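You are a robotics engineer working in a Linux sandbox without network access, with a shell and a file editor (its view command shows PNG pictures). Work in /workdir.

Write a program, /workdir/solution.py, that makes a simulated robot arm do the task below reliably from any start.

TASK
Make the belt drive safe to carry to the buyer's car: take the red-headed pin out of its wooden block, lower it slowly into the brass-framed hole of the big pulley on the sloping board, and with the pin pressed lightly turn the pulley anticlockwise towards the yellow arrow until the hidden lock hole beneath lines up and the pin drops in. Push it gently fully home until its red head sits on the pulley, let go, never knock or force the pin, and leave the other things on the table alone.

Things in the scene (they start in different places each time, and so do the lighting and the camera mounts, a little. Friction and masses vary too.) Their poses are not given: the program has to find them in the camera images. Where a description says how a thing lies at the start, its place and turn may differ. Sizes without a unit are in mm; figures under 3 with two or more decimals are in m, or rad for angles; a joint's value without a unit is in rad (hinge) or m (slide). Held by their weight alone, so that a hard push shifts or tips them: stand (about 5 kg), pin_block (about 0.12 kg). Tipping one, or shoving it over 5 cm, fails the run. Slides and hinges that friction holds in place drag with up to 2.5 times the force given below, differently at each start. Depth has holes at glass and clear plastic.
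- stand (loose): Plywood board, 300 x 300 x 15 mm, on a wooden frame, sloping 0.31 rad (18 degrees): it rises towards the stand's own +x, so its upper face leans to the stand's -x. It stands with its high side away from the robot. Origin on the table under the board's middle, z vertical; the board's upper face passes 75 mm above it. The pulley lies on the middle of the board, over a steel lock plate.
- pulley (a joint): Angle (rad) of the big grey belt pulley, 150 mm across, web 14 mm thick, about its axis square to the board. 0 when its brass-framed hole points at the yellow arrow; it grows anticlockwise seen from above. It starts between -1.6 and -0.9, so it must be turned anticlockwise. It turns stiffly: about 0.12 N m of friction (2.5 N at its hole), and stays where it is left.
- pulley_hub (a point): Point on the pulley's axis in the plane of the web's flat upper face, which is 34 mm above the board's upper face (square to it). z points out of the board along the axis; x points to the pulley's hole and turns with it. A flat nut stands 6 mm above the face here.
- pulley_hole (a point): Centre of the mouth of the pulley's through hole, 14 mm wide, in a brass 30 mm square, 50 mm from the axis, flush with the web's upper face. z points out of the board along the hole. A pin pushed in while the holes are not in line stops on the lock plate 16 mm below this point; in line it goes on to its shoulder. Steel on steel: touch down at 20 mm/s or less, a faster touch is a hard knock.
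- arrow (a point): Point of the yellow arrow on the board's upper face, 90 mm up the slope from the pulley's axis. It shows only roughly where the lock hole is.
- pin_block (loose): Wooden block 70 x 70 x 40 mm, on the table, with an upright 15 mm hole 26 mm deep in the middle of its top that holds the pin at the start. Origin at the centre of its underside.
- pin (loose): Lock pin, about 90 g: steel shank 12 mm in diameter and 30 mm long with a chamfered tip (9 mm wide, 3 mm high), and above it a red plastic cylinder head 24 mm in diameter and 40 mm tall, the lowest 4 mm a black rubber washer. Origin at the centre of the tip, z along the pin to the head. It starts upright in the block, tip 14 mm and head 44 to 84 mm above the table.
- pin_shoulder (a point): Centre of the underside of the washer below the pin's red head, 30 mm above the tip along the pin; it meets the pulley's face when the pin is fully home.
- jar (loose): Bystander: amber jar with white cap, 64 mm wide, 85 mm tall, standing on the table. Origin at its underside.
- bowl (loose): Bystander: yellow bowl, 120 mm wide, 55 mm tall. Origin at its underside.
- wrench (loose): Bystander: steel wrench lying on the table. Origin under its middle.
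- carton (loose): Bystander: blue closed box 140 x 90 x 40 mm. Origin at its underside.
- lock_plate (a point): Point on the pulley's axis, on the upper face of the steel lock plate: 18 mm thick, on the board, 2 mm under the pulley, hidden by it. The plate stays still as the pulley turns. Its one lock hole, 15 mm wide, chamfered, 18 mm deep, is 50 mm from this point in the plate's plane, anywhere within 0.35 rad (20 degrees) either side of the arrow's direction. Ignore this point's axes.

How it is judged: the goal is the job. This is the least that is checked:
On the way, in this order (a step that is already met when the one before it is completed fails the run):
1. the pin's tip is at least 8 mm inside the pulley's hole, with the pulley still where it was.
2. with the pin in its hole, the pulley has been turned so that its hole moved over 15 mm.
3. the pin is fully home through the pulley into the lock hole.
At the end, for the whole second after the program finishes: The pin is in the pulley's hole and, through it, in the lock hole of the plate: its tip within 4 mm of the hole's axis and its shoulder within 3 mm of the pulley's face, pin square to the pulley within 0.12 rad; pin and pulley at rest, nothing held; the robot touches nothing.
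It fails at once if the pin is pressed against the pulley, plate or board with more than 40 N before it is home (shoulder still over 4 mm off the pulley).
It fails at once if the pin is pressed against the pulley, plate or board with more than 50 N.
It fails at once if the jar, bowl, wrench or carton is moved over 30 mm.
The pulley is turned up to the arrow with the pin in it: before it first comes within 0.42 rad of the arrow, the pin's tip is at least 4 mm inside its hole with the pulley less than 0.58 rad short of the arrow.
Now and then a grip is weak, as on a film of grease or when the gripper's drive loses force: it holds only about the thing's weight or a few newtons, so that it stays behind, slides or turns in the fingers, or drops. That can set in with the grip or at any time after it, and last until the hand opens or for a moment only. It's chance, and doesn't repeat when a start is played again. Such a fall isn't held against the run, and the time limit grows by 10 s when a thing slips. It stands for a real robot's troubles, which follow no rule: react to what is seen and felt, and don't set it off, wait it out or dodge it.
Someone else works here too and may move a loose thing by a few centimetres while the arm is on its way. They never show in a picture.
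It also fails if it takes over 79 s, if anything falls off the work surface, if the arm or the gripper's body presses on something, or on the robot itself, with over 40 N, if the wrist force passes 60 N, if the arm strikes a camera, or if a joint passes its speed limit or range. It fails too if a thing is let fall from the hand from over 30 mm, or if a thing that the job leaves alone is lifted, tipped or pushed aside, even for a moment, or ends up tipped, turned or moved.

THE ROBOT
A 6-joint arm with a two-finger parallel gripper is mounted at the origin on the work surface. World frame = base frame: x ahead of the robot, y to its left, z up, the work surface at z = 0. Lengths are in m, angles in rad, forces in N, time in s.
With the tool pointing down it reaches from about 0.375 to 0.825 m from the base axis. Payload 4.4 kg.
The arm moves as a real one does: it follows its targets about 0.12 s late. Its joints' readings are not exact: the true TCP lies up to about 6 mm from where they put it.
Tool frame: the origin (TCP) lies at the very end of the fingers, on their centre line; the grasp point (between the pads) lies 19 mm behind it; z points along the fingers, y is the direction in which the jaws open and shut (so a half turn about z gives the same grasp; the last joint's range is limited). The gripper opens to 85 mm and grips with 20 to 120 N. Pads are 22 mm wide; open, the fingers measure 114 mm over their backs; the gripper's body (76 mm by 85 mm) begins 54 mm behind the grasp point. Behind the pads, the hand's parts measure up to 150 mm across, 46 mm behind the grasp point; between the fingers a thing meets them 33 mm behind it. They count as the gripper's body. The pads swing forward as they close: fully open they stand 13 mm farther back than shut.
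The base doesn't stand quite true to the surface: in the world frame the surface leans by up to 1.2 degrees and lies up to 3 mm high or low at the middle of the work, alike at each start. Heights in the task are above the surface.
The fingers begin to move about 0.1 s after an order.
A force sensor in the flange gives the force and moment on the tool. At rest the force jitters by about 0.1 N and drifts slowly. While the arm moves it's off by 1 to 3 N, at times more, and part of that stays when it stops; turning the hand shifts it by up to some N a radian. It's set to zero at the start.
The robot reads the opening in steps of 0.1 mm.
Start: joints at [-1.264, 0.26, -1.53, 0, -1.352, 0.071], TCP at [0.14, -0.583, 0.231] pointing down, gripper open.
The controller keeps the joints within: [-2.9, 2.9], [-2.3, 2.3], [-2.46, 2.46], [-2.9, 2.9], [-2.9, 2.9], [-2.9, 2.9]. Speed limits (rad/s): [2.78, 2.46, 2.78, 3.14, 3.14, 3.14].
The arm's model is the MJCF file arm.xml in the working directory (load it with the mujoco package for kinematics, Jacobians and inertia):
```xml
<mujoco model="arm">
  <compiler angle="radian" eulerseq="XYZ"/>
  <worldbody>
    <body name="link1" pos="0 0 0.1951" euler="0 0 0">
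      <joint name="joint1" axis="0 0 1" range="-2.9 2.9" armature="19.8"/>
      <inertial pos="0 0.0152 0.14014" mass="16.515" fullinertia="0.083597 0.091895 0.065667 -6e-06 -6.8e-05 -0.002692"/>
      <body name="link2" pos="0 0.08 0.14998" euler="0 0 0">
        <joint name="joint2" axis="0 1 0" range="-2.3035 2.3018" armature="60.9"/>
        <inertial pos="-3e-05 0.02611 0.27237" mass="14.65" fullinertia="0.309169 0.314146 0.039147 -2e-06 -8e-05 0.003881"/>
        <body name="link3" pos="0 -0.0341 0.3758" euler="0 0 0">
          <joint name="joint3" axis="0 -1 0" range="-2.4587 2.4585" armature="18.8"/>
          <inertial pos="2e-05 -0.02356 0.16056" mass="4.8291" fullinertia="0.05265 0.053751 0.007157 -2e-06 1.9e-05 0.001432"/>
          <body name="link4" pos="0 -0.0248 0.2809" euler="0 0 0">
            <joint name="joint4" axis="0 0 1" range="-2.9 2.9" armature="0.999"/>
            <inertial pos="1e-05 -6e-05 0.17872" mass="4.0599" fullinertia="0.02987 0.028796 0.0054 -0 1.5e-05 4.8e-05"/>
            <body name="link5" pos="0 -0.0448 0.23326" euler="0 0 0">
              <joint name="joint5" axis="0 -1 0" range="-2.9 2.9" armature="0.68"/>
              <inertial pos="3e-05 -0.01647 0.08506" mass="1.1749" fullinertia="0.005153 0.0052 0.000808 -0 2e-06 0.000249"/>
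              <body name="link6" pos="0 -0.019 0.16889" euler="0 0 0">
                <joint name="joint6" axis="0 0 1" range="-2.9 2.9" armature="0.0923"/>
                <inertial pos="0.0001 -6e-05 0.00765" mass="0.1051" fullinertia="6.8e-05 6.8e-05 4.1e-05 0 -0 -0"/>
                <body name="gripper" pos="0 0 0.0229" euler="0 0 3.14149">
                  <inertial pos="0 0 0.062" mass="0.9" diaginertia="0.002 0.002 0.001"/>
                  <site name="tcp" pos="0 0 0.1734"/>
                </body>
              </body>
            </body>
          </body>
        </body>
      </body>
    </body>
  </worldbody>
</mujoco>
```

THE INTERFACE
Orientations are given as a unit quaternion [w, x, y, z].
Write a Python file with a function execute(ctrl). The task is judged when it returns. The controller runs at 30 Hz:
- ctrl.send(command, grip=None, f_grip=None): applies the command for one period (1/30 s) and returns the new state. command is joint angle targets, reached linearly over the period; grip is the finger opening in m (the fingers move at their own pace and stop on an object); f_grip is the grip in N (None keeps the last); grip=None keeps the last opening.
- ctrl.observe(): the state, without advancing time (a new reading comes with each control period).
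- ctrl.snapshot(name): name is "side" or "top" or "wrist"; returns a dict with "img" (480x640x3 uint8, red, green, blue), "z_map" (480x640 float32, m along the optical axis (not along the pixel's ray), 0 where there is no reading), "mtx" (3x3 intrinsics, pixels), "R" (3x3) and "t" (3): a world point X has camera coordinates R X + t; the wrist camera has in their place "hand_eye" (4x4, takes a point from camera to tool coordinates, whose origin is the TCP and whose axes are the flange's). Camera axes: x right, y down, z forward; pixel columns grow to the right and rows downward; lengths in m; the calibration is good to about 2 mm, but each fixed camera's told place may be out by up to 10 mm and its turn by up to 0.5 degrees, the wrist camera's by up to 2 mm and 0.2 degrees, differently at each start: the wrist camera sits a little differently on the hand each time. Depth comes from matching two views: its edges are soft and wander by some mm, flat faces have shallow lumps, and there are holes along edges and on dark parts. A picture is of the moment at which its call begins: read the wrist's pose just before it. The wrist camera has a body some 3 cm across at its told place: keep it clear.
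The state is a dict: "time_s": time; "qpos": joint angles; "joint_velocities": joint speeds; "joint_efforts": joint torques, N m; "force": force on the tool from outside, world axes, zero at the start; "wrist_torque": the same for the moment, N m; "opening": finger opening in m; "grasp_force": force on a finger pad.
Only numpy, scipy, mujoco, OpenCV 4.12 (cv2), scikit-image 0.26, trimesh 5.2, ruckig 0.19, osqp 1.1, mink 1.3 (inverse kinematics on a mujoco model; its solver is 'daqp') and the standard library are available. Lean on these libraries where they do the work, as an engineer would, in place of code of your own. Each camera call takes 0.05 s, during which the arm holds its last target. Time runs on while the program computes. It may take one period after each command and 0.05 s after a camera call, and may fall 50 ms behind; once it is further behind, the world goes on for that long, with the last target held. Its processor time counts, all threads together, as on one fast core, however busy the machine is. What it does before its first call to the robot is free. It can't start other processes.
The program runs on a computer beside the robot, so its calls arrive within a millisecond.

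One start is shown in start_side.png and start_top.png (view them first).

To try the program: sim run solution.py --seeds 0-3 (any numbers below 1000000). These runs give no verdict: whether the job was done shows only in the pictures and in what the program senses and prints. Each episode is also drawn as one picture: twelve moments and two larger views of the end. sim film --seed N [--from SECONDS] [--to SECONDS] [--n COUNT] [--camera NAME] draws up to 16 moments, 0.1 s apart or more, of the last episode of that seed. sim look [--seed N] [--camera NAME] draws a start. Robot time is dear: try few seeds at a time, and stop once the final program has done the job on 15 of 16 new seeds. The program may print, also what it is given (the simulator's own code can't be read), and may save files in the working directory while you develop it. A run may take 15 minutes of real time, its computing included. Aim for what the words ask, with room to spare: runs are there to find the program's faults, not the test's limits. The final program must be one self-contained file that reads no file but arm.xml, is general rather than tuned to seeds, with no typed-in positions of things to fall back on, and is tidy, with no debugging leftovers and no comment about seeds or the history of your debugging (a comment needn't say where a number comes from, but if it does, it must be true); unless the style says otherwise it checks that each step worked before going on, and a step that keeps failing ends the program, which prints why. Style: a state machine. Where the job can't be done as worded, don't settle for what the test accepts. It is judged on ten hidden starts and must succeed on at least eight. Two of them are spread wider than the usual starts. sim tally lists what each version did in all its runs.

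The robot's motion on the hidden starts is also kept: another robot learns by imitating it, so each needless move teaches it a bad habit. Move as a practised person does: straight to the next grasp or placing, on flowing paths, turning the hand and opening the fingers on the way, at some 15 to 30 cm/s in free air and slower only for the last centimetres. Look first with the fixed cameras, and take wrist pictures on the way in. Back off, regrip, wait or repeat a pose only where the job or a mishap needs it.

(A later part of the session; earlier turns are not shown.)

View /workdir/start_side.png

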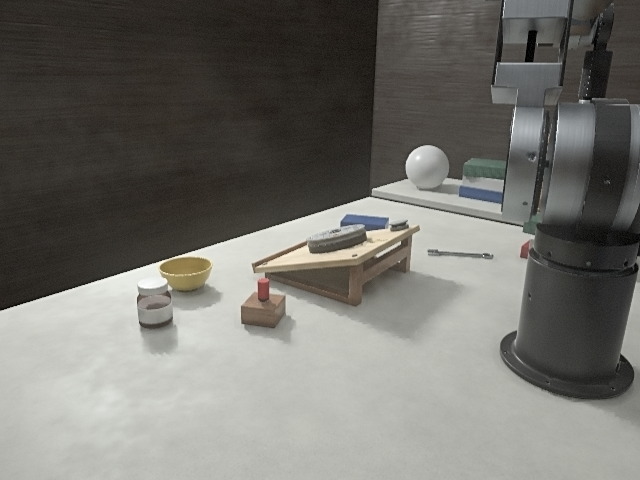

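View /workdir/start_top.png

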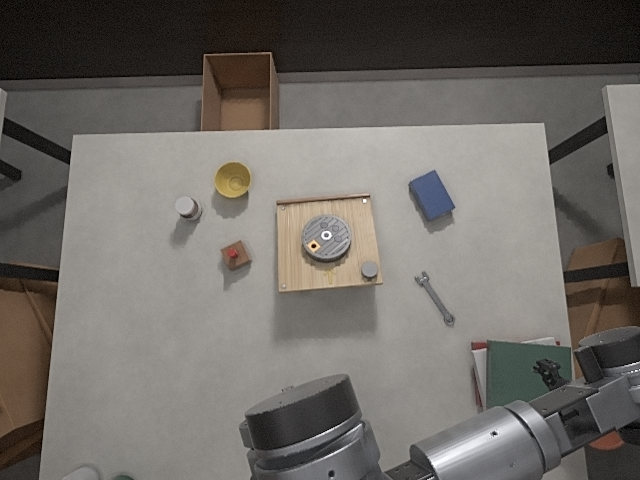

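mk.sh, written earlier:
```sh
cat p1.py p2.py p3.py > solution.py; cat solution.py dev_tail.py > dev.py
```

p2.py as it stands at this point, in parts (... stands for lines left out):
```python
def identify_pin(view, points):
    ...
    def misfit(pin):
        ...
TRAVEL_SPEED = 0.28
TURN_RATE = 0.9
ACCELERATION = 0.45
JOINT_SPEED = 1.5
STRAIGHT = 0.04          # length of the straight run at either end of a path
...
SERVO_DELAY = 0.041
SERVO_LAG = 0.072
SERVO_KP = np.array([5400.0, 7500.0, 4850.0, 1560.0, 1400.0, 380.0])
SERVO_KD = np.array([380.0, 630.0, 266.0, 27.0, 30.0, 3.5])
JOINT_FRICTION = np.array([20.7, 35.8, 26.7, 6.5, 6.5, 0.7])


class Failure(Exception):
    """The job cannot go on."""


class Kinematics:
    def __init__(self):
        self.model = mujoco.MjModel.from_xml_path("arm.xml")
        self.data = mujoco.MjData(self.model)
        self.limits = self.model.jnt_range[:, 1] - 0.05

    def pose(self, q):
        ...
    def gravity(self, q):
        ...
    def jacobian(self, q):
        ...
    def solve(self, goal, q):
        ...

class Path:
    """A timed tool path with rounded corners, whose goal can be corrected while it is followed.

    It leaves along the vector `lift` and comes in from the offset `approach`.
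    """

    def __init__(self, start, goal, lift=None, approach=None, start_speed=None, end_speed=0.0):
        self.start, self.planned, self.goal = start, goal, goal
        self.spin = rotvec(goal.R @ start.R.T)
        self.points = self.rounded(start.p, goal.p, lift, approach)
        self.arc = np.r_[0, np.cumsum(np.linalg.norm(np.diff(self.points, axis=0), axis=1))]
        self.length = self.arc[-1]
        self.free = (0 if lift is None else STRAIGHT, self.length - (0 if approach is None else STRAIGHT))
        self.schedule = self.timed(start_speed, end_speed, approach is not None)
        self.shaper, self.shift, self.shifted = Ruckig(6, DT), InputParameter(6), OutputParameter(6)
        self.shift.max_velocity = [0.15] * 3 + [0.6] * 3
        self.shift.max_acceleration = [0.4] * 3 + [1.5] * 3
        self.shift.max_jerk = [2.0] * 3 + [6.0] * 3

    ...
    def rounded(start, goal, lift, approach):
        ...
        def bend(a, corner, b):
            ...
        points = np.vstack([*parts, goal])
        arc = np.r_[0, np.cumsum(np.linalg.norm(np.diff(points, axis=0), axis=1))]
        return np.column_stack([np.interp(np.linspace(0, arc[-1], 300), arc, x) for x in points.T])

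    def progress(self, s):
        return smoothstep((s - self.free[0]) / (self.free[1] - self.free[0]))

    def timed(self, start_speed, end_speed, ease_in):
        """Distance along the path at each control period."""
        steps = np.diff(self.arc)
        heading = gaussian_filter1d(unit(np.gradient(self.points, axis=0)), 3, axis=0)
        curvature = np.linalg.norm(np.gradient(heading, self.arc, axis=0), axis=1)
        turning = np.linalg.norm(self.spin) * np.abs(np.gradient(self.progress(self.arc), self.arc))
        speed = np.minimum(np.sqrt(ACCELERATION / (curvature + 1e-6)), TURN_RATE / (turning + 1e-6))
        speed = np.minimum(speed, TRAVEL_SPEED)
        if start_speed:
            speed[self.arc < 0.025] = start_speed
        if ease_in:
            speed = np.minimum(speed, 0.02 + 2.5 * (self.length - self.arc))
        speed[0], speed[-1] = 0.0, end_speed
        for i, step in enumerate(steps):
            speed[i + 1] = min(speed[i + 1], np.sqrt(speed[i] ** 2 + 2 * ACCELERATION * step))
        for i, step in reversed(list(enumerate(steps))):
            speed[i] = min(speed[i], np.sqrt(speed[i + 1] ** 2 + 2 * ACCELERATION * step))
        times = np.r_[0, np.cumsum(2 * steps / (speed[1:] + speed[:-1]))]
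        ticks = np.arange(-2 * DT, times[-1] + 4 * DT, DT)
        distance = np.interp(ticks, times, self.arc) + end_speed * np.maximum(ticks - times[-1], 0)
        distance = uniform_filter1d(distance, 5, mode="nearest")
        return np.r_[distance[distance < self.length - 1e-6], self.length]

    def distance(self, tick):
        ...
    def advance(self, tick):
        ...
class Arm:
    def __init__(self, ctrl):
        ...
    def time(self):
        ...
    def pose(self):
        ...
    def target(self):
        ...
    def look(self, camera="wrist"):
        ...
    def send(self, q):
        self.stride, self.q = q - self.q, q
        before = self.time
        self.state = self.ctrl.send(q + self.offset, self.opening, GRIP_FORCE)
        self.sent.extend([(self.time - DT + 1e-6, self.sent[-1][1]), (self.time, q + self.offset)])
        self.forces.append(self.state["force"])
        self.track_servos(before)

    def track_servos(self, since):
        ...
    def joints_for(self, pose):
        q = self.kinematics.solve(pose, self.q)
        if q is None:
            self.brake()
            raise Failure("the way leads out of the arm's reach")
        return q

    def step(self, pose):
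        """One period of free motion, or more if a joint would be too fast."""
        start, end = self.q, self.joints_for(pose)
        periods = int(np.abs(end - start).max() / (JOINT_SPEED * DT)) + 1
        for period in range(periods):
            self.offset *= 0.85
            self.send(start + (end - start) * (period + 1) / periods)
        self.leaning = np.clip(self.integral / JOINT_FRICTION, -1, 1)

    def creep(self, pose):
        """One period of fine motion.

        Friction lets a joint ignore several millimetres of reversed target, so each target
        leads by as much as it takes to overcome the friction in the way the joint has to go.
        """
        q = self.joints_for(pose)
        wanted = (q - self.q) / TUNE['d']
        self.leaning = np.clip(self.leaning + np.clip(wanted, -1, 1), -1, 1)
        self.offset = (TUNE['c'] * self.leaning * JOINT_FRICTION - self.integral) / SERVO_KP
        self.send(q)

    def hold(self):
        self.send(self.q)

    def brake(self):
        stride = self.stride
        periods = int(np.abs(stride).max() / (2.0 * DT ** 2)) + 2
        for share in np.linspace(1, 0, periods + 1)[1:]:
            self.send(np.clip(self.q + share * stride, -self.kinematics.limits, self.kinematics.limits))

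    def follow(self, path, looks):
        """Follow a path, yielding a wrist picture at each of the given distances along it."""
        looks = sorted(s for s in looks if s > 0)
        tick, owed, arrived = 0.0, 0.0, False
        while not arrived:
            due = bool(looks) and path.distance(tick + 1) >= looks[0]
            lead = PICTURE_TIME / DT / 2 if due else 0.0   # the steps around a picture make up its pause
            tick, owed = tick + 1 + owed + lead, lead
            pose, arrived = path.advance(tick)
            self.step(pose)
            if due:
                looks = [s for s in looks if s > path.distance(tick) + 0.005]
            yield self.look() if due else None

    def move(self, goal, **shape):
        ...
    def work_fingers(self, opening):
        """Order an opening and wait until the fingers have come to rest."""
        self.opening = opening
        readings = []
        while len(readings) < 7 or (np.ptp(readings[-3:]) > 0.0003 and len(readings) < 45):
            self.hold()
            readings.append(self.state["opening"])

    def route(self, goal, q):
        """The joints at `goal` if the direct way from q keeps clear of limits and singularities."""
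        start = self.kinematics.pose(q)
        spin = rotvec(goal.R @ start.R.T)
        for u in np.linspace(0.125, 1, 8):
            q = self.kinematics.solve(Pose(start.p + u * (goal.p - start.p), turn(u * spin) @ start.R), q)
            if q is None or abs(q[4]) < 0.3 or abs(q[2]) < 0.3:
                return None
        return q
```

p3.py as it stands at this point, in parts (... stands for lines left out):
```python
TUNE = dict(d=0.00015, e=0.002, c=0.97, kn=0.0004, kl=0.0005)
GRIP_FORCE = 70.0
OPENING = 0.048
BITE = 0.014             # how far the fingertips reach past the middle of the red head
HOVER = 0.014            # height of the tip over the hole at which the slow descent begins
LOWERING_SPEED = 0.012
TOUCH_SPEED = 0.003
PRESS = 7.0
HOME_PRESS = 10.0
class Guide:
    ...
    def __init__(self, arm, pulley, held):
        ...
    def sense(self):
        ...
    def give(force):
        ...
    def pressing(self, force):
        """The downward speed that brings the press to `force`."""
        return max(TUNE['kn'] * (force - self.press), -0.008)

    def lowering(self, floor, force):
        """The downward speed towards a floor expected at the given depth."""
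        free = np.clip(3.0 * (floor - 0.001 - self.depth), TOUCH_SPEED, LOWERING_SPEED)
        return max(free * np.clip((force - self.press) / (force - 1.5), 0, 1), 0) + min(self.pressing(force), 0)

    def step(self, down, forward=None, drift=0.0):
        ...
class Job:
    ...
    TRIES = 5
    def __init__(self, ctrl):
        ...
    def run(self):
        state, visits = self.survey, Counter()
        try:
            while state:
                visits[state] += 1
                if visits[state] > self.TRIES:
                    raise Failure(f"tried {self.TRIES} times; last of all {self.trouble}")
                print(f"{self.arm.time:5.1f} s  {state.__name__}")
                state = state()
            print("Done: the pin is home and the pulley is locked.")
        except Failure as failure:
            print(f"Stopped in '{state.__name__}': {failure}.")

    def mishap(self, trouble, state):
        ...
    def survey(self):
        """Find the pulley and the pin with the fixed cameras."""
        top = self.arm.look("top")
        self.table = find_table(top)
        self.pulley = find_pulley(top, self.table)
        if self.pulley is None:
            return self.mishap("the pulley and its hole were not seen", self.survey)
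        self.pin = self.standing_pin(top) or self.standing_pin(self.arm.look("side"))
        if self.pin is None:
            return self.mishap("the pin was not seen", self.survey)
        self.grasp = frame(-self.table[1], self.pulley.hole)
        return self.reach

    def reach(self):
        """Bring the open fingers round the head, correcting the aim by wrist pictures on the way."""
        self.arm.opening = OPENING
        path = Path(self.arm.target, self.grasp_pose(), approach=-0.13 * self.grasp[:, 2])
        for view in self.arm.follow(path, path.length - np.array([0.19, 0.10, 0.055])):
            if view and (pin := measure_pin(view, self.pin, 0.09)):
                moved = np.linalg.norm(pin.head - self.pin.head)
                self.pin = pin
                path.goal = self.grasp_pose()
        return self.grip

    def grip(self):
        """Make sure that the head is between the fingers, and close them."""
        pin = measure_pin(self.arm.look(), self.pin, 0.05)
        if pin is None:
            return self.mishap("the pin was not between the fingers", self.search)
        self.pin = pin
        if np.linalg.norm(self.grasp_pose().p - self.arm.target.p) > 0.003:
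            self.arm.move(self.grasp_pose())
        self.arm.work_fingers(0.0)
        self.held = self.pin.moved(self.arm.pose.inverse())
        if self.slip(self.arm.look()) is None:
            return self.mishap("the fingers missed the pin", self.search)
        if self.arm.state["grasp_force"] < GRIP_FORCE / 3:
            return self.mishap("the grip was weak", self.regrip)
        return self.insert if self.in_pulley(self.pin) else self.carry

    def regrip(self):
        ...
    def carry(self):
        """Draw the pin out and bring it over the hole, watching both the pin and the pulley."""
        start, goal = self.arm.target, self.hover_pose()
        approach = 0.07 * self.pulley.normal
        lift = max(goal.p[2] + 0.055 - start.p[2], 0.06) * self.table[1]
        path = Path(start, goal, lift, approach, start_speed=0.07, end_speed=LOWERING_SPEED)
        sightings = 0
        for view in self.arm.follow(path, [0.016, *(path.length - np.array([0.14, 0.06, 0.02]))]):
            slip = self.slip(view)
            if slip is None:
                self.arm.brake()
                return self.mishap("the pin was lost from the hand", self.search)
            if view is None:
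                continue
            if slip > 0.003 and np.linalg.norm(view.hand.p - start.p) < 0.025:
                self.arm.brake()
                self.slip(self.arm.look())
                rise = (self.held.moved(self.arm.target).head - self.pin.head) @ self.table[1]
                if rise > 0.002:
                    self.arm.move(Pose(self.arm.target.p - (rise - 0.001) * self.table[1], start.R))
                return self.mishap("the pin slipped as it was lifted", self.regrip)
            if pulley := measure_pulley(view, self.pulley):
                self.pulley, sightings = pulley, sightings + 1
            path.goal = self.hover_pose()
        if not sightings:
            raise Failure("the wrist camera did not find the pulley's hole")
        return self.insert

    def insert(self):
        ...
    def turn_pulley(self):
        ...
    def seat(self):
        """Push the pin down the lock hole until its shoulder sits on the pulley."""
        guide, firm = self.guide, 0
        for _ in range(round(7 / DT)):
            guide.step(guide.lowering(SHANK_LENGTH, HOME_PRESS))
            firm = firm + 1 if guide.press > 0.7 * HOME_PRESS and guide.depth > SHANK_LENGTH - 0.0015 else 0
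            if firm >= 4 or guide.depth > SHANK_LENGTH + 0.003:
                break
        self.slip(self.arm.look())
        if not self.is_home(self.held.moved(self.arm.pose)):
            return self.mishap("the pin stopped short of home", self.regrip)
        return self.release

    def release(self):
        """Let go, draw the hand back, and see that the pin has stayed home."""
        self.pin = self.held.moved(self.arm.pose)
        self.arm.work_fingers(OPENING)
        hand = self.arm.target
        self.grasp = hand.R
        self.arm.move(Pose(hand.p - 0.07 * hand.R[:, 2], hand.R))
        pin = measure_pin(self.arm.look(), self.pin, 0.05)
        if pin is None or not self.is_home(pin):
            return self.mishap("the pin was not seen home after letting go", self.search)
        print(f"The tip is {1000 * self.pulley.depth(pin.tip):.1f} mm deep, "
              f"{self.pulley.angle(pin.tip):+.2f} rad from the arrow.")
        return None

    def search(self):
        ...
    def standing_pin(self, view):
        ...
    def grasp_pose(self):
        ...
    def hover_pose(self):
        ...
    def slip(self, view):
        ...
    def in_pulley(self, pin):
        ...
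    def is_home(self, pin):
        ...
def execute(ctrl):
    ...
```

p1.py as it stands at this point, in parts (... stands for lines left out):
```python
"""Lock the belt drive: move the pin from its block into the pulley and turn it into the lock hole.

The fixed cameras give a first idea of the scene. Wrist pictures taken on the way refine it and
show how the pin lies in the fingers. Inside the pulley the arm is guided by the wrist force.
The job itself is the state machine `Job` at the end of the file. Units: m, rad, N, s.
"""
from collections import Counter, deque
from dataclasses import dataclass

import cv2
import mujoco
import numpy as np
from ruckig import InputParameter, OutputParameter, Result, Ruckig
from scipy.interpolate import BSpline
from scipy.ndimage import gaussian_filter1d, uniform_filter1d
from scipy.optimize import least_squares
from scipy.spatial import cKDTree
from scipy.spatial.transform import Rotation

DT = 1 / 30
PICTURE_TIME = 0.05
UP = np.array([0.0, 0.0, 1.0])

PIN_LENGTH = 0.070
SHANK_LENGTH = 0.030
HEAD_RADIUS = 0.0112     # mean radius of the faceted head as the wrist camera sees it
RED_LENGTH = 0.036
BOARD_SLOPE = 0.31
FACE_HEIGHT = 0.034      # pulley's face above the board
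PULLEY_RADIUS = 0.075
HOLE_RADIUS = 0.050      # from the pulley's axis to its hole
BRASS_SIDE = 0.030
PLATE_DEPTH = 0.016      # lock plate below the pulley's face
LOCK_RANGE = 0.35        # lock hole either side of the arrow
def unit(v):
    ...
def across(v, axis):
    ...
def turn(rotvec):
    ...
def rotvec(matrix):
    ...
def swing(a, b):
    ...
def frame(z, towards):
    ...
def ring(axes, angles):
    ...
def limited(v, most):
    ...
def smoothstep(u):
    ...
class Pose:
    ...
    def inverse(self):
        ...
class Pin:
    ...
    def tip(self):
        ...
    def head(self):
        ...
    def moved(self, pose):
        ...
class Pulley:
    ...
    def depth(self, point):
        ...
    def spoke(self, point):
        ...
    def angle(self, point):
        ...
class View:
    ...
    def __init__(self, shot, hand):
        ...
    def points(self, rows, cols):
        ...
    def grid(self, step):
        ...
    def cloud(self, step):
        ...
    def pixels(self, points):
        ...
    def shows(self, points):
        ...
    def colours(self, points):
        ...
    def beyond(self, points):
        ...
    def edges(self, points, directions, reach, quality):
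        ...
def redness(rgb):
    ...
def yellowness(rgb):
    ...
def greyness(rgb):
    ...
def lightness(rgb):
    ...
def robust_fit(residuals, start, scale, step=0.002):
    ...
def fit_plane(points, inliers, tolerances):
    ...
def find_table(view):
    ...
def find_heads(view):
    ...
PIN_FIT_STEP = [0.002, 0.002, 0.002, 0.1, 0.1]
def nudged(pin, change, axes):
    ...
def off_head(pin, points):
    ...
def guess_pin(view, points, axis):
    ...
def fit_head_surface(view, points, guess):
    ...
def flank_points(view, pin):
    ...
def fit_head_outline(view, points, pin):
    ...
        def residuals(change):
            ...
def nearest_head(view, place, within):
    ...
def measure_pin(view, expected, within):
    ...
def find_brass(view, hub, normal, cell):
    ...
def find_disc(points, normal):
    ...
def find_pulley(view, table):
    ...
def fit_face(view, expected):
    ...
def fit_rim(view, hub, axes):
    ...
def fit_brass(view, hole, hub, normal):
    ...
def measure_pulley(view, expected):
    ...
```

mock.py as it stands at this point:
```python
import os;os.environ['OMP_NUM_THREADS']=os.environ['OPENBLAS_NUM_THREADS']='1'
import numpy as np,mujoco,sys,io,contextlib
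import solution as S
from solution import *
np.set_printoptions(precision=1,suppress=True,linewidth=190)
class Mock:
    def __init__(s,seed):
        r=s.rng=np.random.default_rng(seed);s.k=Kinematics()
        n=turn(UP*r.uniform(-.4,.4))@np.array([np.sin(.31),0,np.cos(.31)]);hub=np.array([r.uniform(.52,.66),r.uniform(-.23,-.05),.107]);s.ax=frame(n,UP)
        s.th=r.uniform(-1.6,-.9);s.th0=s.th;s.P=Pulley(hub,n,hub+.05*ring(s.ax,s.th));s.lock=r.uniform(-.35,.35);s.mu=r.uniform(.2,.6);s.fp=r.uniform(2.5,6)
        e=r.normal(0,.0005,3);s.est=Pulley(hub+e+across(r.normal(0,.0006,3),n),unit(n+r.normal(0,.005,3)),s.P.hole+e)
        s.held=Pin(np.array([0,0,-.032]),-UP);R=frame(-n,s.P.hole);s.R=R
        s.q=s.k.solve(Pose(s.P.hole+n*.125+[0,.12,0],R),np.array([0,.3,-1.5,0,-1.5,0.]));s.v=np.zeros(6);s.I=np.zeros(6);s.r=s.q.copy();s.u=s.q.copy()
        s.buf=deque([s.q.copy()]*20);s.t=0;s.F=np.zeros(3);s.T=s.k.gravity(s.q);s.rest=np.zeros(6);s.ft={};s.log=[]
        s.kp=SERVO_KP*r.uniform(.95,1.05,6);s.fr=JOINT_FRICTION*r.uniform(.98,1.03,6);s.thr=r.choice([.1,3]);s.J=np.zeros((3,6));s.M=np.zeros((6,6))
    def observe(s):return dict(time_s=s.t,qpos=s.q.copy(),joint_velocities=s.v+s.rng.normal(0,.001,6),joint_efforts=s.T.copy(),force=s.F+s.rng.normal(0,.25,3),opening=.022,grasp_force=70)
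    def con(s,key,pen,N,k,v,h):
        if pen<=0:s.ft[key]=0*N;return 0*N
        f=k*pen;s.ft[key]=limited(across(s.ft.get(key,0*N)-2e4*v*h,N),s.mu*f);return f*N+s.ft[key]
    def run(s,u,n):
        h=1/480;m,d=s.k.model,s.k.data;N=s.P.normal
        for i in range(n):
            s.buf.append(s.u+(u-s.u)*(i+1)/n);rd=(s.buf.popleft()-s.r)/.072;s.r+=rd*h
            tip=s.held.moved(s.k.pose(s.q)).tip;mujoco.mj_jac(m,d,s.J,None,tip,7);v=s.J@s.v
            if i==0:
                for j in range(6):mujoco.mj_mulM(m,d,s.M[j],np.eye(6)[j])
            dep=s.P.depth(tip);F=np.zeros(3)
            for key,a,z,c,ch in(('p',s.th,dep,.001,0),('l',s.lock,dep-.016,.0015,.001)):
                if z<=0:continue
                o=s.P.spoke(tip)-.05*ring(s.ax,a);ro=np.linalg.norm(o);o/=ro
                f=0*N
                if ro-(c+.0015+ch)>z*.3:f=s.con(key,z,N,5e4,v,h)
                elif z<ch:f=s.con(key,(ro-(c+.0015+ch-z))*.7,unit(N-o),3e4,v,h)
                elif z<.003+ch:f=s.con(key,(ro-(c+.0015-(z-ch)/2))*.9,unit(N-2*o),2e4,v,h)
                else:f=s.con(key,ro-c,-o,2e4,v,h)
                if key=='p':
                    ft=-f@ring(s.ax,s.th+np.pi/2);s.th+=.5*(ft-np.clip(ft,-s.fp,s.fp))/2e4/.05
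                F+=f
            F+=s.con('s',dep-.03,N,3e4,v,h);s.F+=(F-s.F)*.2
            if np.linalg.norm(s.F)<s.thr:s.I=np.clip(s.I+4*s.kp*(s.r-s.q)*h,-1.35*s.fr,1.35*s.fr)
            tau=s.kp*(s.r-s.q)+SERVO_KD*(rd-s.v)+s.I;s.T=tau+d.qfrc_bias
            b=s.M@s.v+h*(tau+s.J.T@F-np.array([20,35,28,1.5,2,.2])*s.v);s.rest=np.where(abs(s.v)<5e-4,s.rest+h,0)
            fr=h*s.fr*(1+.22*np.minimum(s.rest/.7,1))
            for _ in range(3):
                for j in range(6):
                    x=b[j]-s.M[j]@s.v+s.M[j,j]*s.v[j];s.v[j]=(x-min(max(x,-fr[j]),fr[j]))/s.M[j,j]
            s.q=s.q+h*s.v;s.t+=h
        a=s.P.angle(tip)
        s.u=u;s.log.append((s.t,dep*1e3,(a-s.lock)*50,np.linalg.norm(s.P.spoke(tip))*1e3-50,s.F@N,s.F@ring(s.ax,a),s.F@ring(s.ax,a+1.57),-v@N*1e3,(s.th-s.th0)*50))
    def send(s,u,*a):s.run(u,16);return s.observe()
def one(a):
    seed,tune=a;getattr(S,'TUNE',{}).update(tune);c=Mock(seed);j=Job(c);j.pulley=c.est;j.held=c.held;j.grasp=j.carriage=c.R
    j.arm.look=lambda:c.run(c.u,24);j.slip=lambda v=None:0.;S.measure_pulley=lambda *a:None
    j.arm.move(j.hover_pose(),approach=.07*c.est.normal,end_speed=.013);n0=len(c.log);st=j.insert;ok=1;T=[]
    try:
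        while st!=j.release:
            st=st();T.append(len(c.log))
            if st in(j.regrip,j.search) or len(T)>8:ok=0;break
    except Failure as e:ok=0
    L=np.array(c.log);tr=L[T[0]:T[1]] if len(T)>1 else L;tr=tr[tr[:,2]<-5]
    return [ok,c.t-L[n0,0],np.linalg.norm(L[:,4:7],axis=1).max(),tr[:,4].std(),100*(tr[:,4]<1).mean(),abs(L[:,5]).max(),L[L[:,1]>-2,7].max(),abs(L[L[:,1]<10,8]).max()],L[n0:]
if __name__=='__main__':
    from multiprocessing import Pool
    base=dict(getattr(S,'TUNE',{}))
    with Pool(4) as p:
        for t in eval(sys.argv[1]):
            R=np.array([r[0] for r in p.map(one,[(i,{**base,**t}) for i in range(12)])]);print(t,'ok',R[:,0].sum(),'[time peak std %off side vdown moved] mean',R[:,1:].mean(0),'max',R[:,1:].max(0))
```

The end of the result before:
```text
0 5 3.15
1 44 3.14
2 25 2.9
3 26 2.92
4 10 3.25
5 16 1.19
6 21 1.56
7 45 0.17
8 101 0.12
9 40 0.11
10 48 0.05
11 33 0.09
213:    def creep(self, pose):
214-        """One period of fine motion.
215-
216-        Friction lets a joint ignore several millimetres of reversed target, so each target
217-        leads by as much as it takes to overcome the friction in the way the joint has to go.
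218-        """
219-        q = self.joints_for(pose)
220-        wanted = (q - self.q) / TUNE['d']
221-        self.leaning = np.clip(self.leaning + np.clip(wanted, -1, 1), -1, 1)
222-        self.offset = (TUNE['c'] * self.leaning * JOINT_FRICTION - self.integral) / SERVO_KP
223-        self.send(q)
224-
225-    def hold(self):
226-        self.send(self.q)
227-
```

```bash
cd /workdir; python3 - <<'E'
s=open('p2.py').read()
a=s.index("    def step(self, pose):");b=s.index("    def brake")
s=s[:a]+'''    def step(self, pose):
        """One period of free motion, or more if a joint would be too fast."""
        start, end = self.q, self.joints_for(pose)
        periods = int(np.abs(end - start).max() / (JOINT_SPEED * DT)) + 1
        for period in range(periods):
            self.offset *= 0.87
            self.send(start + (end - start) * (period + 1) / periods)

    def creep(self, pose, contact=0.0):
        """One period of fine motion, under a contact force of the given size.

        Friction lets a joint ignore several millimetres of reversed target, so each target
        leads by as much as it takes to overcome the friction in the way the joint has to go.
        The servo's own integrator does part of that, but stops under contact.
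        """
        q = self.joints_for(pose)
        winding = np.interp(contact, [4.5, 7.0], [TUNE['w'], 0.0]) * (self.reference - self.state["qpos"])
        self.offset = (TUNE['c'] * self.leaning_for(q) * JOINT_FRICTION - self.integral) / SERVO_KP - winding
        self.send(q)

    def leaning_for(self, q):
        return np.clip(self.leaning + np.clip((q - self.q) / TUNE['d'], -1, 1), -1, 1)

    def hold(self, seconds=DT):
        for _ in range(round(seconds / DT)):
            self.offset *= 0.87
            self.send(self.q)

'''+s[b:]
s=s.replace("        self.stride, self.q = q - self.q, q\n","        self.leaning = self.leaning_for(q)\n        self.stride, self.q = q - self.q, q\n")
s=s.replace("            self.step(pose)\n","""            if path.free[0] < path.distance(tick) < path.free[1] or not TUNE['f']:
                self.step(pose)
            else:
                self.creep(pose)
""")
s=s.replace("approach=None, start_speed=None, end_speed","approach=None, end_speed")
s=s.replace('''        self.free = (0 if lift is None else STRAIGHT, self.length - (0 if approach is None else STRAIGHT))
        self.schedule = self.timed(start_speed, end_speed, approach is not None)
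''','''        short = self.length < 2 * STRAIGHT
        ease_out, ease_in = short or lift is not None, short or approach is not None
        straight = min(STRAIGHT, 0.45 * self.length)
        self.free = (straight * ease_out, self.length - straight * ease_in)
        self.schedule = self.timed(ease_out, ease_in, end_speed)
''')
s=s.replace("def timed(self, start_speed, end_speed, ease_in)","def timed(self, ease_out, ease_in, end_speed)")
s=s.replace('''        if start_speed:
            speed[self.arc < 0.025] = start_speed
''','''        if ease_out:
            speed = np.minimum(speed, TUNE['v0'] + TUNE['k0'] * self.arc)
''').replace("0.02 + 2.5 * (self","0.014 + 2.5 * (self")
s=s.replace('''yielding a wrist picture at each of the given distances along it."""''','''yielding every period: a wrist picture at the distances `looks`, else None."""''')
s=s.replace("        for share in np.linspace(1, 0, periods + 1)[1:]:\n","        for share in np.linspace(1, 0, periods + 1)[1:]:\n            self.offset *= 0.87\n")
open('p2.py','w').write(s)
E
cat > p3.py <<'E'


# ---------------------------------------------------------------- the job

TUNE = dict(d=0.00015, c=1.0, kn=0.0004, kl=0.0005, w=.5, f=1, v0=.008, k0=4.)
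GRIP_FORCE = 70.0
OPENING = 0.048
BITE = 0.014             # how far the fingertips reach past the middle of a standing pin's red head
CLEAR_HEIGHT = 0.20      # the empty hand passes over everything at this height
HOVER = 0.014            # height of the tip over the hole at which the slow descent begins
LOWERING_SPEED = 0.012
TOUCH_SPEED = 0.003
PRESS = 8.0
HOME_PRESS = 11.0
CONTACT_STIFFNESS = 45e3

# Lowest and highest corners, in tool coordinates, of boxes round the hand's parts at OPENING.
HAND_BOXES = np.array([
    [[-0.013, 0.017, -0.045], [0.013, 0.042, -0.001]],     # fingers
    [[-0.013, -0.042, -0.045], [0.013, -0.017, -0.001]],
    [[-0.025, -0.075, -0.120], [0.025, 0.075, -0.045]],    # knuckles
    [[-0.050, -0.055, -0.350], [0.050, 0.055, -0.070]],    # body and wrist
    [[0.040, -0.050, -0.175], [0.100, 0.015, -0.115]],     # camera
])


def obstruction(hand, scene):
    """How many points of the scene lie within the hand."""
    local = ((scene - hand.p) @ hand.R)[:, None]
    return ((local > HAND_BOXES[:, 0]) & (local < HAND_BOXES[:, 1])).all(axis=2).any(axis=1).sum()


class Guide:
    """Steers the held pin's tip round the pulley's axis and along it, giving way to side forces."""

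    def __init__(self, arm, pulley, held, zero):
        self.arm, self.pulley, self.held, self.zero = arm, pulley, held, zero
        self.aim = held.moved(arm.target).tip
        self.squaring = np.zeros(3)
        self.sense()

    def sense(self):
        pulley = self.pulley
        tip = self.held.moved(self.arm.pose).tip
        self.depth, self.angle = pulley.depth(tip), pulley.angle(tip)
        self.tilt = swing(self.arm.target.R @ self.held.axis, pulley.normal)
        self.axes = frame(pulley.normal, pulley.spoke(tip))
        self.force = (self.arm.state["force"] - self.zero) @ self.axes   # outward, anticlockwise, up
        self.press = self.force[2]

    def pressing(self, force):
        """The downward speed that brings the press to `force`."""
        return max(TUNE['kn'] * (force - self.press), -0.008)

    def lowering(self, floor, force):
        """The downward speed towards a floor expected at the given depth."""
        free = np.clip(3.0 * (floor - 0.0005 - self.depth), TOUCH_SPEED, LOWERING_SPEED)
        return max(free * np.interp(self.press, [2.0, 0.7 * force], [1, 0]) if self.press < 0.7 * force else -1,
                   min(self.pressing(force), free))

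    def step(self, down, around=None, drift=0.0):
        """Move for one period at these speeds. With no speed `around`, the pin gives way there too."""
        pulley = self.pulley
        give = np.clip(TUNE['kl'] * (self.force - np.clip(self.force, -1.2, 1.2)), -0.006, 0.006)
        around = give[1] if around is None else around
        self.aim = pulley.hub + turn(pulley.normal * around * DT / HOLE_RADIUS) @ (self.aim - pulley.hub)
        self.aim += DT * (give[0] * self.axes[:, 0] - down * pulley.normal + drift)
        self.squaring += 0.15 * (limited(2.0 * (self.tilt - limited(self.tilt, 0.025)), 0.08) - self.squaring)
        hand = turn(DT * self.squaring) @ self.arm.target.R
        self.arm.creep(Pose(self.aim - hand @ self.held.tip, hand), np.linalg.norm(self.force))
        self.sense()


class Mishap(Exception):
    """A step went wrong in a way that the given state can put right."""

    def __init__(self, trouble, remedy):
        super().__init__(trouble)
        self.remedy = remedy


class Job:
    """The state machine. A state is a method that does one step, checks it and returns the next.

    survey > reach > grip > carry > insert > turn_pulley > seat > release
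    A mishap leads to regrip, withdraw or search, which rejoin that line.
    """

    TRIES = 4

    def __init__(self, ctrl):
        self.arm = Arm(ctrl)
        self.table = None     # a point on it and its normal
        self.scene = None     # points of the things that stand on it
        self.decoys = []      # places of red things that are not the pin
        self.pulley = None
        self.pin = None       # in the world, as last seen out of the hand
        self.held = None      # in tool coordinates, as last seen in the hand
        self.settled = None   # the same, as it lay before any slip
        self.taking = None    # orientation of the hand for taking the pin
        self.placing = None   # and for putting it into the pulley
        self.bite = BITE
        self.zero = None      # force reading with the pin hanging free
        self.way = 1          # anticlockwise

    def run(self):
        state, mishaps = self.survey, Counter()
        while state:
            print(f"{self.arm.time:5.1f} s  {state.__name__}")
            try:
                state = state()
            except Mishap as mishap:
                print(f"{self.arm.time:5.1f} s    {mishap}")
                mishaps[state] += 1
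                if mishaps[state] >= self.TRIES:
                    print(f"Stopped: '{state.__name__}' failed {self.TRIES} times; the last time, {mishap}.")
                    return
                state = mishap.remedy
            except Failure as failure:
                print(f"Stopped in '{state.__name__}': {failure}.")
                return

    # -- the states of the job

    def survey(self):
        """Find the pulley and the pin with the fixed cameras."""
        top, side = self.arm.look("top"), self.arm.look("side")
        self.table = find_table(top)
        self.pulley = find_pulley(top, self.table)
        if self.pulley is None:
            raise Mishap("the pulley and its hole were not seen", self.survey)
        reds = [guess_pin(view, points, self.table[1]) for view in (top, side) for points in self.heads(view)]
        self.pin = next((pin for pin in reds if 0.045 < self.height(pin.head) < 0.095), None)
        if self.pin is None:
            raise Mishap("the pin was not seen", self.survey)
        self.decoys = [pin.head for pin in reds if np.linalg.norm(pin.head - self.pin.head) > 0.06]
        points = top.cloud(2)
        self.scene = points[(np.abs(self.height(points) - 0.09) < 0.07) & (np.linalg.norm(points, axis=1) < 1.1)
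                            & (np.linalg.norm(across(points - self.pin.head, UP), axis=1) > 0.03)]
        self.plan_grasp(self.scene[self.height(self.scene) > 0.06])
        return self.reach

    def reach(self):
        """Bring the open fingers round the head, correcting the aim by wrist pictures on the way."""
        self.arm.opening = OPENING
        path = self.way_to(self.grasp_pose(), 0.13)
        for view in self.arm.follow(path, path.length - np.array([0.19, 0.11, 0.065])):
            if view is None:
                continue
            left = np.linalg.norm(path.goal.p - self.arm.target.p)
            pin = measure_pin(view, self.pin, 0.09)
            if pin:
                moved, self.pin = np.linalg.norm(pin.head - self.pin.head), pin
                path.goal = self.grasp_pose()
                if left < 0.12 and moved > 0.4 * (left - 0.04):
                    self.arm.brake()
                    raise Mishap("the pin was not where the hand was heading", self.reach)
            elif left < 0.08:
                self.arm.brake()
                raise Mishap("the pin was not seen on the way in", self.search)
        return self.grip

    def grip(self):
        """Make sure that the head is between the fingers, and close them."""
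        pin = measure_pin(self.arm.look(), self.pin, 0.05)
        if pin is None or abs(pin.moved(self.arm.pose.inverse()).head[1]) > OPENING / 2:
            raise Mishap("the pin was not between the fingers", self.search)
        self.pin = pin
        if np.linalg.norm(self.grasp_pose().p - self.arm.target.p) > 0.003:
            self.arm.move(self.grasp_pose())
        self.zero = np.mean(list(self.arm.forces)[-4:], axis=0) - PIN_WEIGHT * UP
        self.arm.work_fingers(0.0)
        self.held = self.pin.moved(self.arm.pose.inverse())
        self.see_held(self.arm.look())
        self.settled = self.held
        self.feel_grip()
        return self.insert if self.in_pulley(self.pin) else self.carry

    def carry(self):
        """Draw the pin out and bring it over the hole, watching both the pin and the pulley."""
        self.plan_placing()
        start, goal, up = self.arm.target, self.hover_pose(), self.table[1]
        lift = max(goal.p[2] + 0.055 - start.p[2], 0.06) * up
        path = Path(start, goal, lift, 0.08 * self.pulley.normal, LOWERING_SPEED)
        seen = False
        for view in self.arm.follow(path, [0.012, *(path.length - np.array([0.14, 0.06, 0.025]))]):
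            self.feel_pin()
            if view is None:
                continue
            self.see_held(view)
            if np.linalg.norm(view.hand.p - start.p) < 0.025:
                if self.slip > 0.002:
                    self.put_back()
                    raise Mishap("the pin slipped as it was lifted", self.regrip)
            elif pulley := measure_pulley(view, self.pulley):
                self.pulley, seen = pulley, True
            elif not seen and np.linalg.norm(path.goal.p - self.arm.target.p) < 0.07:
                self.arm.brake()
                raise Mishap("the hole was not seen on the way in", self.withdraw)
            path.goal = self.hover_pose()
        return self.insert

    def insert(self):
        """Lower the pin slowly through the pulley until it rests on the lock plate."""
        guide = self.guide()
        if guide.depth < 0:
            guide = self.line_up(guide)
        else:
            self.square_up(guide)
        blocked = 0
        for _ in periods(6):
            guide.step(guide.lowering(PLATE_DEPTH, PRESS))
            self.feel_pin()
            blocked += guide.press > PRESS / 2
            landed = guide.press > 0.7 * PRESS and guide.depth > PLATE_DEPTH - 0.002
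            if landed or blocked > 30 or guide.depth > PLATE_DEPTH + 0.003:
                break
        self.see_held(self.arm.look())
        depth = self.guide().depth
        if depth < PLATE_DEPTH - 0.003:
            raise Mishap("the pin did not go down the pulley's hole", self.withdraw)
        if self.slip > 0.002 or self.bite < BITE:
            return self.regrip
        return self.seat if depth > PLATE_DEPTH + 0.0025 else self.turn_pulley

    def turn_pulley(self):
        """Lead the pin round, lightly pressed on the plate, until it sinks into the lock hole."""
        guide, speed = self.guide(), 0.0
        floor, brink = guide.depth - guide.press / CONTACT_STIFFNESS, guide.angle
        for _ in periods(14):
            ahead = self.way * guide.angle
            wanted = np.interp(ahead, [-LOCK_RANGE - 0.35, -LOCK_RANGE - 0.1], [0.022, 0.010])
            wanted *= np.interp(abs(guide.force[1]), [16, 24], [1, 0])
            speed += np.clip(wanted - speed, -0.08 * DT, TUNE.get('a', 0.03) * DT)
            guide.step(guide.pressing(PRESS), self.way * speed)
            self.feel_grip()
            sunk = guide.depth - guide.press / CONTACT_STIFFNESS - floor
            if sunk < 0.0003:
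                floor, brink = floor + 0.04 * sunk * (guide.press > PRESS / 2), guide.angle
            elif ahead > -LOCK_RANGE - 0.15 and abs(guide.angle - brink) * HOLE_RADIUS > TUNE.get('b', 0.0005):
                return self.seat
            elif sunk > 0.0025:
                self.check_slip()
                return self.seat
            if ahead > LOCK_RANGE + 0.15:
                self.way = -self.way
                raise Mishap("the pin passed the whole range without dropping", self.turn_pulley)
        raise Mishap("the pulley would not turn", self.regrip)

    def seat(self):
        """Push the pin down the lock hole until its shoulder sits on the pulley."""
        guide, firm, checked = self.guide(), 0, False
        start, depths = guide.depth, deque(maxlen=30)
        for _ in periods(8):
            guide.step(guide.lowering(SHANK_LENGTH, HOME_PRESS))
            self.feel_grip()
            if not checked and guide.depth > start + 0.005:
                self.check_slip()
                checked = True
            depths.append(guide.depth)
            stalled = len(depths) == depths.maxlen and depths[-1] - depths[0] < 0.0003
            firm = firm + 1 if guide.press > 0.7 * HOME_PRESS and guide.depth > SHANK_LENGTH - 0.0015 else 0
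            if firm >= 4 or stalled or guide.depth > SHANK_LENGTH + 0.0025:
                break
        self.see_held(self.arm.look())
        if self.is_home(self.held.moved(self.arm.pose)):
            return self.release
        if self.slip > 0.002 or guide.depth > PLATE_DEPTH + 0.003:
            raise Mishap("the pin stopped short of home", self.regrip)
        raise Mishap("the pin was not yet over the lock hole", self.turn_pulley)

    def release(self):
        """Let go, draw the hand back, and see that the pin has stayed home."""
        self.let_go()
        hand = self.arm.target
        self.arm.move(Pose(hand.p - 0.08 * hand.R[:, 2], hand.R), lift=-0.05 * hand.R[:, 2])
        self.arm.hold(0.2)
        pin = measure_pin(self.arm.look(), self.pin, 0.05)
        if pin is None or not self.is_home(pin):
            raise Mishap("the pin was not seen home after letting go", self.search)
        print(f"Done: the pin is home, {1000 * self.pulley.depth(pin.tip):.1f} mm deep, "
              f"{self.pulley.angle(pin.tip):+.2f} rad from the arrow.")
        return None

    # -- the states that put mishaps right

    def regrip(self):
        """Let go of the pin where it rests, to take it afresh."""
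        self.let_go()
        if self.bite < BITE and self.in_pulley(self.pin):
            self.plan_grasp(np.empty((0, 3)))
            return self.reach
        self.taking = self.arm.target.R
        self.arm.hold(0.2)
        return self.grip

    def withdraw(self):
        """Draw the pin back until the whole pulley is in sight, and come over the hole again."""
        hand, normal = self.arm.target, self.pulley.normal
        rise = max(0.10 + self.pulley.depth(self.held.moved(hand).tip), 0.02)
        self.arm.move(Pose(hand.p + rise * normal, hand.R), lift=rise / 2 * normal)
        view = self.arm.look()
        self.see_held(view)
        pulley = measure_pulley(view, self.pulley)
        if pulley is None:
            raise Mishap("the wrist camera did not find the pulley's hole", self.withdraw)
        self.pulley = pulley
        self.arm.move(self.hover_pose(), approach=0.06 * normal, end_speed=LOWERING_SPEED)
        return self.insert

    def search(self):
        """Find a pin that has got away, wait for it to lie still, and plan how to take it."""
        self.arm.work_fingers(OPENING)
        hand = self.arm.target
        if (rise := CLEAR_HEIGHT - self.height(hand.p)) > 0.01:
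            self.arm.move(Pose(hand.p + rise * UP, hand.R), lift=rise / 2 * UP)
        heads = next(filter(None, (self.heads(self.arm.look(name)) for name in ("wrist", "top", "side"))), None)
        if heads is None:
            aside, hand = turn(-0.5 * UP), self.arm.target
            self.arm.move(Pose(aside @ hand.p, aside @ hand.R))
            raise Mishap("no camera saw the pin", self.search)
        place = np.median(heads[0], axis=0)
        over = across(place, UP) + max(place[2] + 0.08, CLEAR_HEIGHT) * UP
        self.arm.move(Pose(over, frame(-UP, place)))
        for _ in range(10):
            self.arm.hold(0.25)
            view = self.arm.look()
            if (points := nearest_head(view, place, 0.15)) is None:
                break
            before, place = place, np.median(points, axis=0)
            if np.linalg.norm(place - before) < 0.0015:
                self.pin = identify_pin(view, points)
                near = view.cloud(5)
                near = near[(np.linalg.norm(near - place, axis=1) < 0.08) & (near[:, 2] < over[2] - 0.03)]
                far = self.scene[np.linalg.norm(self.scene - place, axis=1) > 0.08]
                self.plan_grasp(np.vstack([near, far]))
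                return self.reach
        raise Mishap("the pin did not come to rest in sight", self.search)

    # -- parts of steps

    def line_up(self, guide):
        """Come down to just over the hole, centring the tip by one last picture."""
        looked = False
        for _ in periods(6):
            if not looked and guide.depth > -0.010:
                view, looked = self.arm.look(), True
                self.see_held(view)
                self.pulley = measure_pulley(view, self.pulley) or self.pulley
                guide = self.guide()
            self.zero = guide.zero = np.mean(self.arm.forces, axis=0)
            miss = across(self.pulley.hole - guide.aim, self.pulley.normal)
            if guide.depth > -0.003 and np.linalg.norm(miss) < 0.0005:
                return guide
            down = np.clip(4.0 * (-0.001 - guide.depth - 2 * np.linalg.norm(miss)), 0, LOWERING_SPEED)
            guide.step(down, drift=limited(6.0 * miss, 0.02))
            self.feel_pin()
            if guide.press > PRESS / 2:
                break
        raise Mishap("the pin could not be lined up over the hole", self.withdraw)

    def square_up(self, guide):
        """Ease a pin that was taken leaning in the hole off the plate, and stand it square."""
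        raised = guide.depth - 0.003
        for _ in periods(5):
            if np.linalg.norm(guide.tilt) < 0.035:
                return
            guide.step(3.0 * (raised - self.pulley.depth(guide.aim)))
            self.feel_grip()

    def put_back(self):
        """Stop lifting, and lower the pin to where it was taken from."""
        self.arm.brake()
        self.see_held(self.arm.look())
        hand, up = self.arm.target, self.table[1]
        rise = (self.held.moved(hand).head - self.pin.head) @ up
        if rise > 0.003:
            self.arm.move(Pose(hand.p - (rise - 0.001) * up, hand.R))

    def let_go(self):
        self.pin = self.held.moved(self.arm.pose)
        self.arm.work_fingers(OPENING)

    def guide(self):
        return Guide(self.arm, self.pulley, self.held, self.zero)

    # -- planning

    def plan_grasp(self, scene):
        """Choose a clear and reachable grasp: along a standing pin, slanting over a lying one."""
        pin, up = self.pin, self.table[1]
        if pin.axis @ up > 0.75:
            axis = self.pulley.normal if self.in_pulley(pin) else up
            options = [(turn(yaw * axis) @ frame(-axis, across(self.pulley.hole, UP)), BITE)
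                       for yaw in (0, 0.5, -0.5, 1.0, -1.0, 1.5, -1.5)]
        elif pin.axis @ up > -0.75:
            options = []
            for roll, slant in product((0, 0.3, -0.3, 0.6, -0.6), (1.05, 1.2, 0.9, 1.35)):
                above = turn(roll * pin.axis) @ unit(across(up, pin.axis))
                bite = (HEAD_RADIUS - 0.003 - PAD_WIDTH / 2 * np.cos(slant)) / np.sin(slant)
                options.append((frame(-np.cos(slant) * pin.axis - np.sin(slant) * above, pin.axis), bite))
        else:
            raise Failure("the pin stands on its head, where the hand cannot take it tip first")
        for self.taking, self.bite in options:
            hand = self.grasp_pose()
            sweep = (Pose(hand.p + shift, hand.R) for shift in (0.0, 0.04 * up, -0.05 * hand.R[:, 2]))
            if all(obstruction(pose, scene) < 5 for pose in sweep) and self.arm.can_reach(hand):
                return
        raise Failure("there is no room for the hand at the pin, or it is out of reach")

    def plan_placing(self):
        """Choose how the hand is turned about the pin at the pulley, with the pulley in its camera's view."""
        pulley = self.pulley
        if self.bite == BITE:
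            self.placing = frame(-pulley.normal, across(pulley.hole, UP))
            return
        facing_hub = frame(pulley.normal, pulley.hub - pulley.hole) @ frame(self.held.axis, UP).T
        for yaw in (0, 0.4, -0.4, 0.8, -0.8, 1.2, -1.2, 1.6, -1.6, 2.1, -2.1, 2.6, -2.6, 3.1):
            self.placing = turn(yaw * pulley.normal) @ facing_hub
            hand = self.hover_pose()
            lowered = Pose(hand.p - (HOVER + PLATE_DEPTH) * pulley.normal, hand.R)
            if obstruction(lowered, self.scene) < 5 and self.arm.can_reach(hand):
                return
        raise Failure("the pin cannot be brought to the pulley as it is held")

    def way_to(self, goal, standoff):
        """A path for the empty hand, which comes in along its fingers."""
        start, back = self.arm.target, -goal.R[:, 2]
        offset = start.p - goal.p
        aligned = np.linalg.norm(rotvec(goal.R @ start.R.T)) < 0.6
        if aligned and np.linalg.norm(across(offset, back)) < 0.08 and offset @ back > 0.035:
            return Path(start, goal, approach=min(offset @ back, standoff) * back)
        low = self.height(start.p) < CLEAR_HEIGHT - 0.02
        return Path(start, goal, -0.10 * start.R[:, 2] if low else None, standoff * back)

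    def grasp_pose(self):
        return Pose(self.pin.head + self.bite * self.taking[:, 2], self.taking)

    def hover_pose(self):
        hand = turn(swing(self.placing @ self.held.axis, self.pulley.normal)) @ self.placing
        return Pose(self.pulley.hole + HOVER * self.pulley.normal - hand @ self.held.tip, hand)

    # -- checks

    def feel_pin(self):
        if abs(self.arm.state["opening"] - 2 * HEAD_RADIUS) > 0.005:
            self.arm.brake()
            raise Mishap("the fingers do not have the pin's head", self.search)

    def feel_grip(self):
        self.feel_pin()
        if self.arm.state["grasp_force"] < GRIP_FORCE / 4:
            raise Mishap("the grip is weak", self.regrip)

    def see_held(self, view):
        """Measure how the pin lies in the hand. The pads keep it square to their closing direction."""
        pin = measure_pin(view, self.held.moved(view.hand), 0.05)
        if pin is None:
            if np.nanmedian(np.append(view.beyond(self.held.moved(view.hand).head[None, None]), 0)) < 0.01:
                return
            self.arm.brake()
            raise Mishap("the pin is not seen in the hand", self.search)
        pin = pin.moved(view.hand.inverse())
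        axis = unit(pin.axis * [1, 0, 1])
        self.held = Pin(pin.head + RED_LENGTH / 2 * axis, axis)

    @property
    def slip(self):
        return max(np.linalg.norm(self.held.head - self.settled.head),
                   np.linalg.norm(self.held.tip - self.settled.tip) / 2)

    def check_slip(self):
        self.see_held(self.arm.look())
        if self.slip > 0.0015:
            raise Mishap("the pin slipped in the fingers", self.regrip)

    def height(self, points):
        return (points - self.table[0]) @ self.table[1]

    def heads(self, view):
        """The red patches in a picture that may be the pin."""
        def likely(place):
            return (-0.02 < self.height(place) < 0.2 and 0.25 < np.linalg.norm(place[:2]) < 1.0
                    and all(np.linalg.norm(place - decoy) > 0.05 for decoy in self.decoys))

        return [points for points in find_heads(view) if likely(np.median(points, axis=0))]

    def in_pulley(self, pin):
        return (0.006 < self.pulley.depth(pin.tip) < SHANK_LENGTH + 0.004 and pin.axis @ self.pulley.normal > 0.9
                and abs(np.linalg.norm(self.pulley.spoke(pin.tip)) - HOLE_RADIUS) < 0.010)

    def is_home(self, pin):
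        return self.in_pulley(pin) and self.pulley.depth(pin.tip) > SHANK_LENGTH - 0.002


def execute(ctrl):
    cv2.setNumThreads(1)
    Job(ctrl).run()
E
python3 - <<'E'
s=open('p1.py').read()
s=s.replace("from dataclasses import dataclass\n","from dataclasses import dataclass\nfrom itertools import product\n").replace("from scipy.spatial import cKDTree\n","")
s=s.replace("PIN_LENGTH = 0.070\n","PAD_WIDTH = 0.022\nPIN_WEIGHT = 0.9\nPIN_LENGTH = 0.070\n")
open('p1.py','w').write(s)
s=open('p2.py').read()
s=s[:s.index("    def route(")]+'''    def can_reach(self, goal):
        """Whether a way to `goal` over the things on the table keeps off limits and singularities."""
        start, q = self.target, self.q
        spin = rotvec(goal.R @ start.R.T)
        before = goal.p - 0.08 * goal.R[:, 2]
        way = [Pose(start.p + u * (before - start.p), turn(u * spin) @ start.R) for u in np.linspace(0.1, 1, 10)]
        for pose in [*way, goal]:
            q = self.kinematics.solve(pose, q)
            if q is None or min(abs(q[2]), abs(q[4])) < 0.3 or (np.abs(q) > self.kinematics.limits - 0.03).any():
                return False
        return True
'''
s=s.replace("class Kinematics:","def periods(seconds):\n    return range(round(seconds / DT))\n\n\nclass Kinematics:")
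s=s.replace("        for _ in range(round(seconds / DT)):","        for _ in periods(seconds):")
s=s.replace("periods = int","count = int").replace("range(periods)","range(count)").replace("/ periods)","/ count)").replace("periods + 1","count + 1")
open('p2.py','w').write(s)
s=open('mock.py').read()
s=s.replace("r.choice([.1,3])","r.uniform(5,7)").replace("j.grasp=j.carriage=c.R","j.placing=c.R;j.settled=c.held;j.zero=np.zeros(3)").replace("j.slip=lambda v=None:0.","j.see_held=lambda v=None:0.")
s=s.replace("            st=st();T.append(len(c.log))","            try:st=st()\n            except Mishap as e:st=e.remedy;ok=.9\n            T.append(len(c.log))").replace("j.regrip,j.search","j.regrip,j.search,j.withdraw")
s=s.replace("    L=np.array(c.log);","""    L=np.array(c.log);c.P=Pulley(c.P.hub-[0,0,1],c.P.normal,c.P.hole);n1=len(c.log)
    g=Pose(np.array([c.rng.uniform(.42,.62),c.rng.uniform(.15,.38),.052]),frame(-UP,c.P.hole));j.arm.move(g,lift=.06*UP,approach=.13*UP);j.arm.hold(.4);e0=np.linalg.norm(j.arm.pose.p-g.p);lat=0;p0=j.arm.pose.p;t0=c.t
    for _ in j.arm.follow(Path(g,j.hover_pose(),.16*UP,.08*UP),[]):
        d=j.arm.pose.p-p0
        if d[2]>.025:break
        lat=max(lat,np.linalg.norm(d[:2]))
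    """).replace("abs(L[L[:,1]<10,8]).max()]","e0*1e3,lat*1e3,c.t-t0]").replace("moved]","e0 lat tl]")
open('mock.py','w').write(s)
E
sh mk.sh; python3 mock.py "[{},dict(w=0),dict(w=.8),dict(f=0),dict(v0=.004),dict(d=.00007),dict(d=.0003),dict(kn=.00028),dict(a=.015),dict(b=.0012),dict(b=0),dict(kl=.0003)]"
```

```text
{} ok 12.0 [time peak std %off side vdown e0 lat tl] mean [15.3 18.   1.8  0.4  3.4 15.6  0.3  1.5  0.9] max [17.7 27.5  2.8  1.4  5.  18.9  0.5  1.8  0.9]
{'w': 0} ok 12.0 [time peak std %off side vdown e0 lat tl] mean [15.4 17.2  2.   2.6  3.9 20.6  0.4  2.   0.9] max [17.2 21.7  3.   6.5  5.7 40.1  0.6  2.2  0.9]
{'w': 0.8} ok 12.0 [time peak std %off side vdown e0 lat tl] mean [15.4 20.9  2.2  1.5  3.9 15.8  0.3  2.3  0.9] max [18.  32.3  3.5  5.8  4.7 20.4  0.4  2.9  0.9]
{'f': 0} ok 12.0 [time peak std %off side vdown e0 lat tl] mean [15.3 18.   1.8  0.4  3.3 15.7  0.3  5.4  0.9] max [17.2 27.   2.9  1.4  4.9 19.3  0.4  5.7  1. ]
{'v0': 0.004} ok 12.0 [time peak std %off side vdown e0 lat tl] mean [15.6 18.   1.8  0.4  3.4 15.6  0.3  1.4  1.1] max [18.  27.5  2.8  1.4  5.  18.9  0.5  1.6  1.1]
{'d': 7e-05} ok 12.0 [time peak std %off side vdown e0 lat tl] mean [15.4 17.6  1.8  0.5  3.5 15.8  0.3  1.5  0.9] max [18.2 22.8  2.6  2.6  5.  18.6  0.5  1.7  0.9]
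{'d': 0.0003} ok 12.0 [time peak std %off side vdown e0 lat tl] mean [15.3 19.3  2.1  1.5  3.7 16.6  0.3  1.6  0.9] max [17.9 30.1  4.   6.5  5.8 23.2  0.4  1.8  0.9]
{'kn': 0.00028} ok 12.0 [time peak std %off side vdown e0 lat tl] mean [15.3 17.4  1.8  0.2  3.3 15.3  0.3  1.5  0.9] max [17.8 22.5  2.5  1.4  4.6 19.1  0.5  2.   0.9]
{'a': 0.015} ok 12.0 [time peak std %off side vdown e0 lat tl] mean [15.6 16.8  1.6  0.3  3.4 15.8  0.3  1.5  0.9] max [17.9 20.3  2.2  1.6  4.3 20.6  0.4  1.8  0.9]
{'b': 0.0012} ok 12.0 [time peak std %off side vdown e0 lat tl] mean [15.8 16.7  1.6  0.3  3.4 15.4  0.3  1.5  0.9] max [17.8 20.3  2.2  1.6  4.3 18.4  0.5  1.8  0.9]
{'b': 0} ok 12.0 [time peak std %off side vdown e0 lat tl] mean [15.7 16.8  1.6  0.3  3.4 15.7  0.3  1.5  0.9] max [18.3 20.3  2.2  1.6  5.2 20.6  0.4  1.9  0.9]
{'kl': 0.0003} ok 12.0 [time peak std %off side vdown e0 lat tl] mean [15.6 16.3  1.6  0.2  3.3 16.   0.3  1.5  0.9] max [17.9 21.6  2.2  1.6  4.1 20.4  0.5  1.7  0.9]
```

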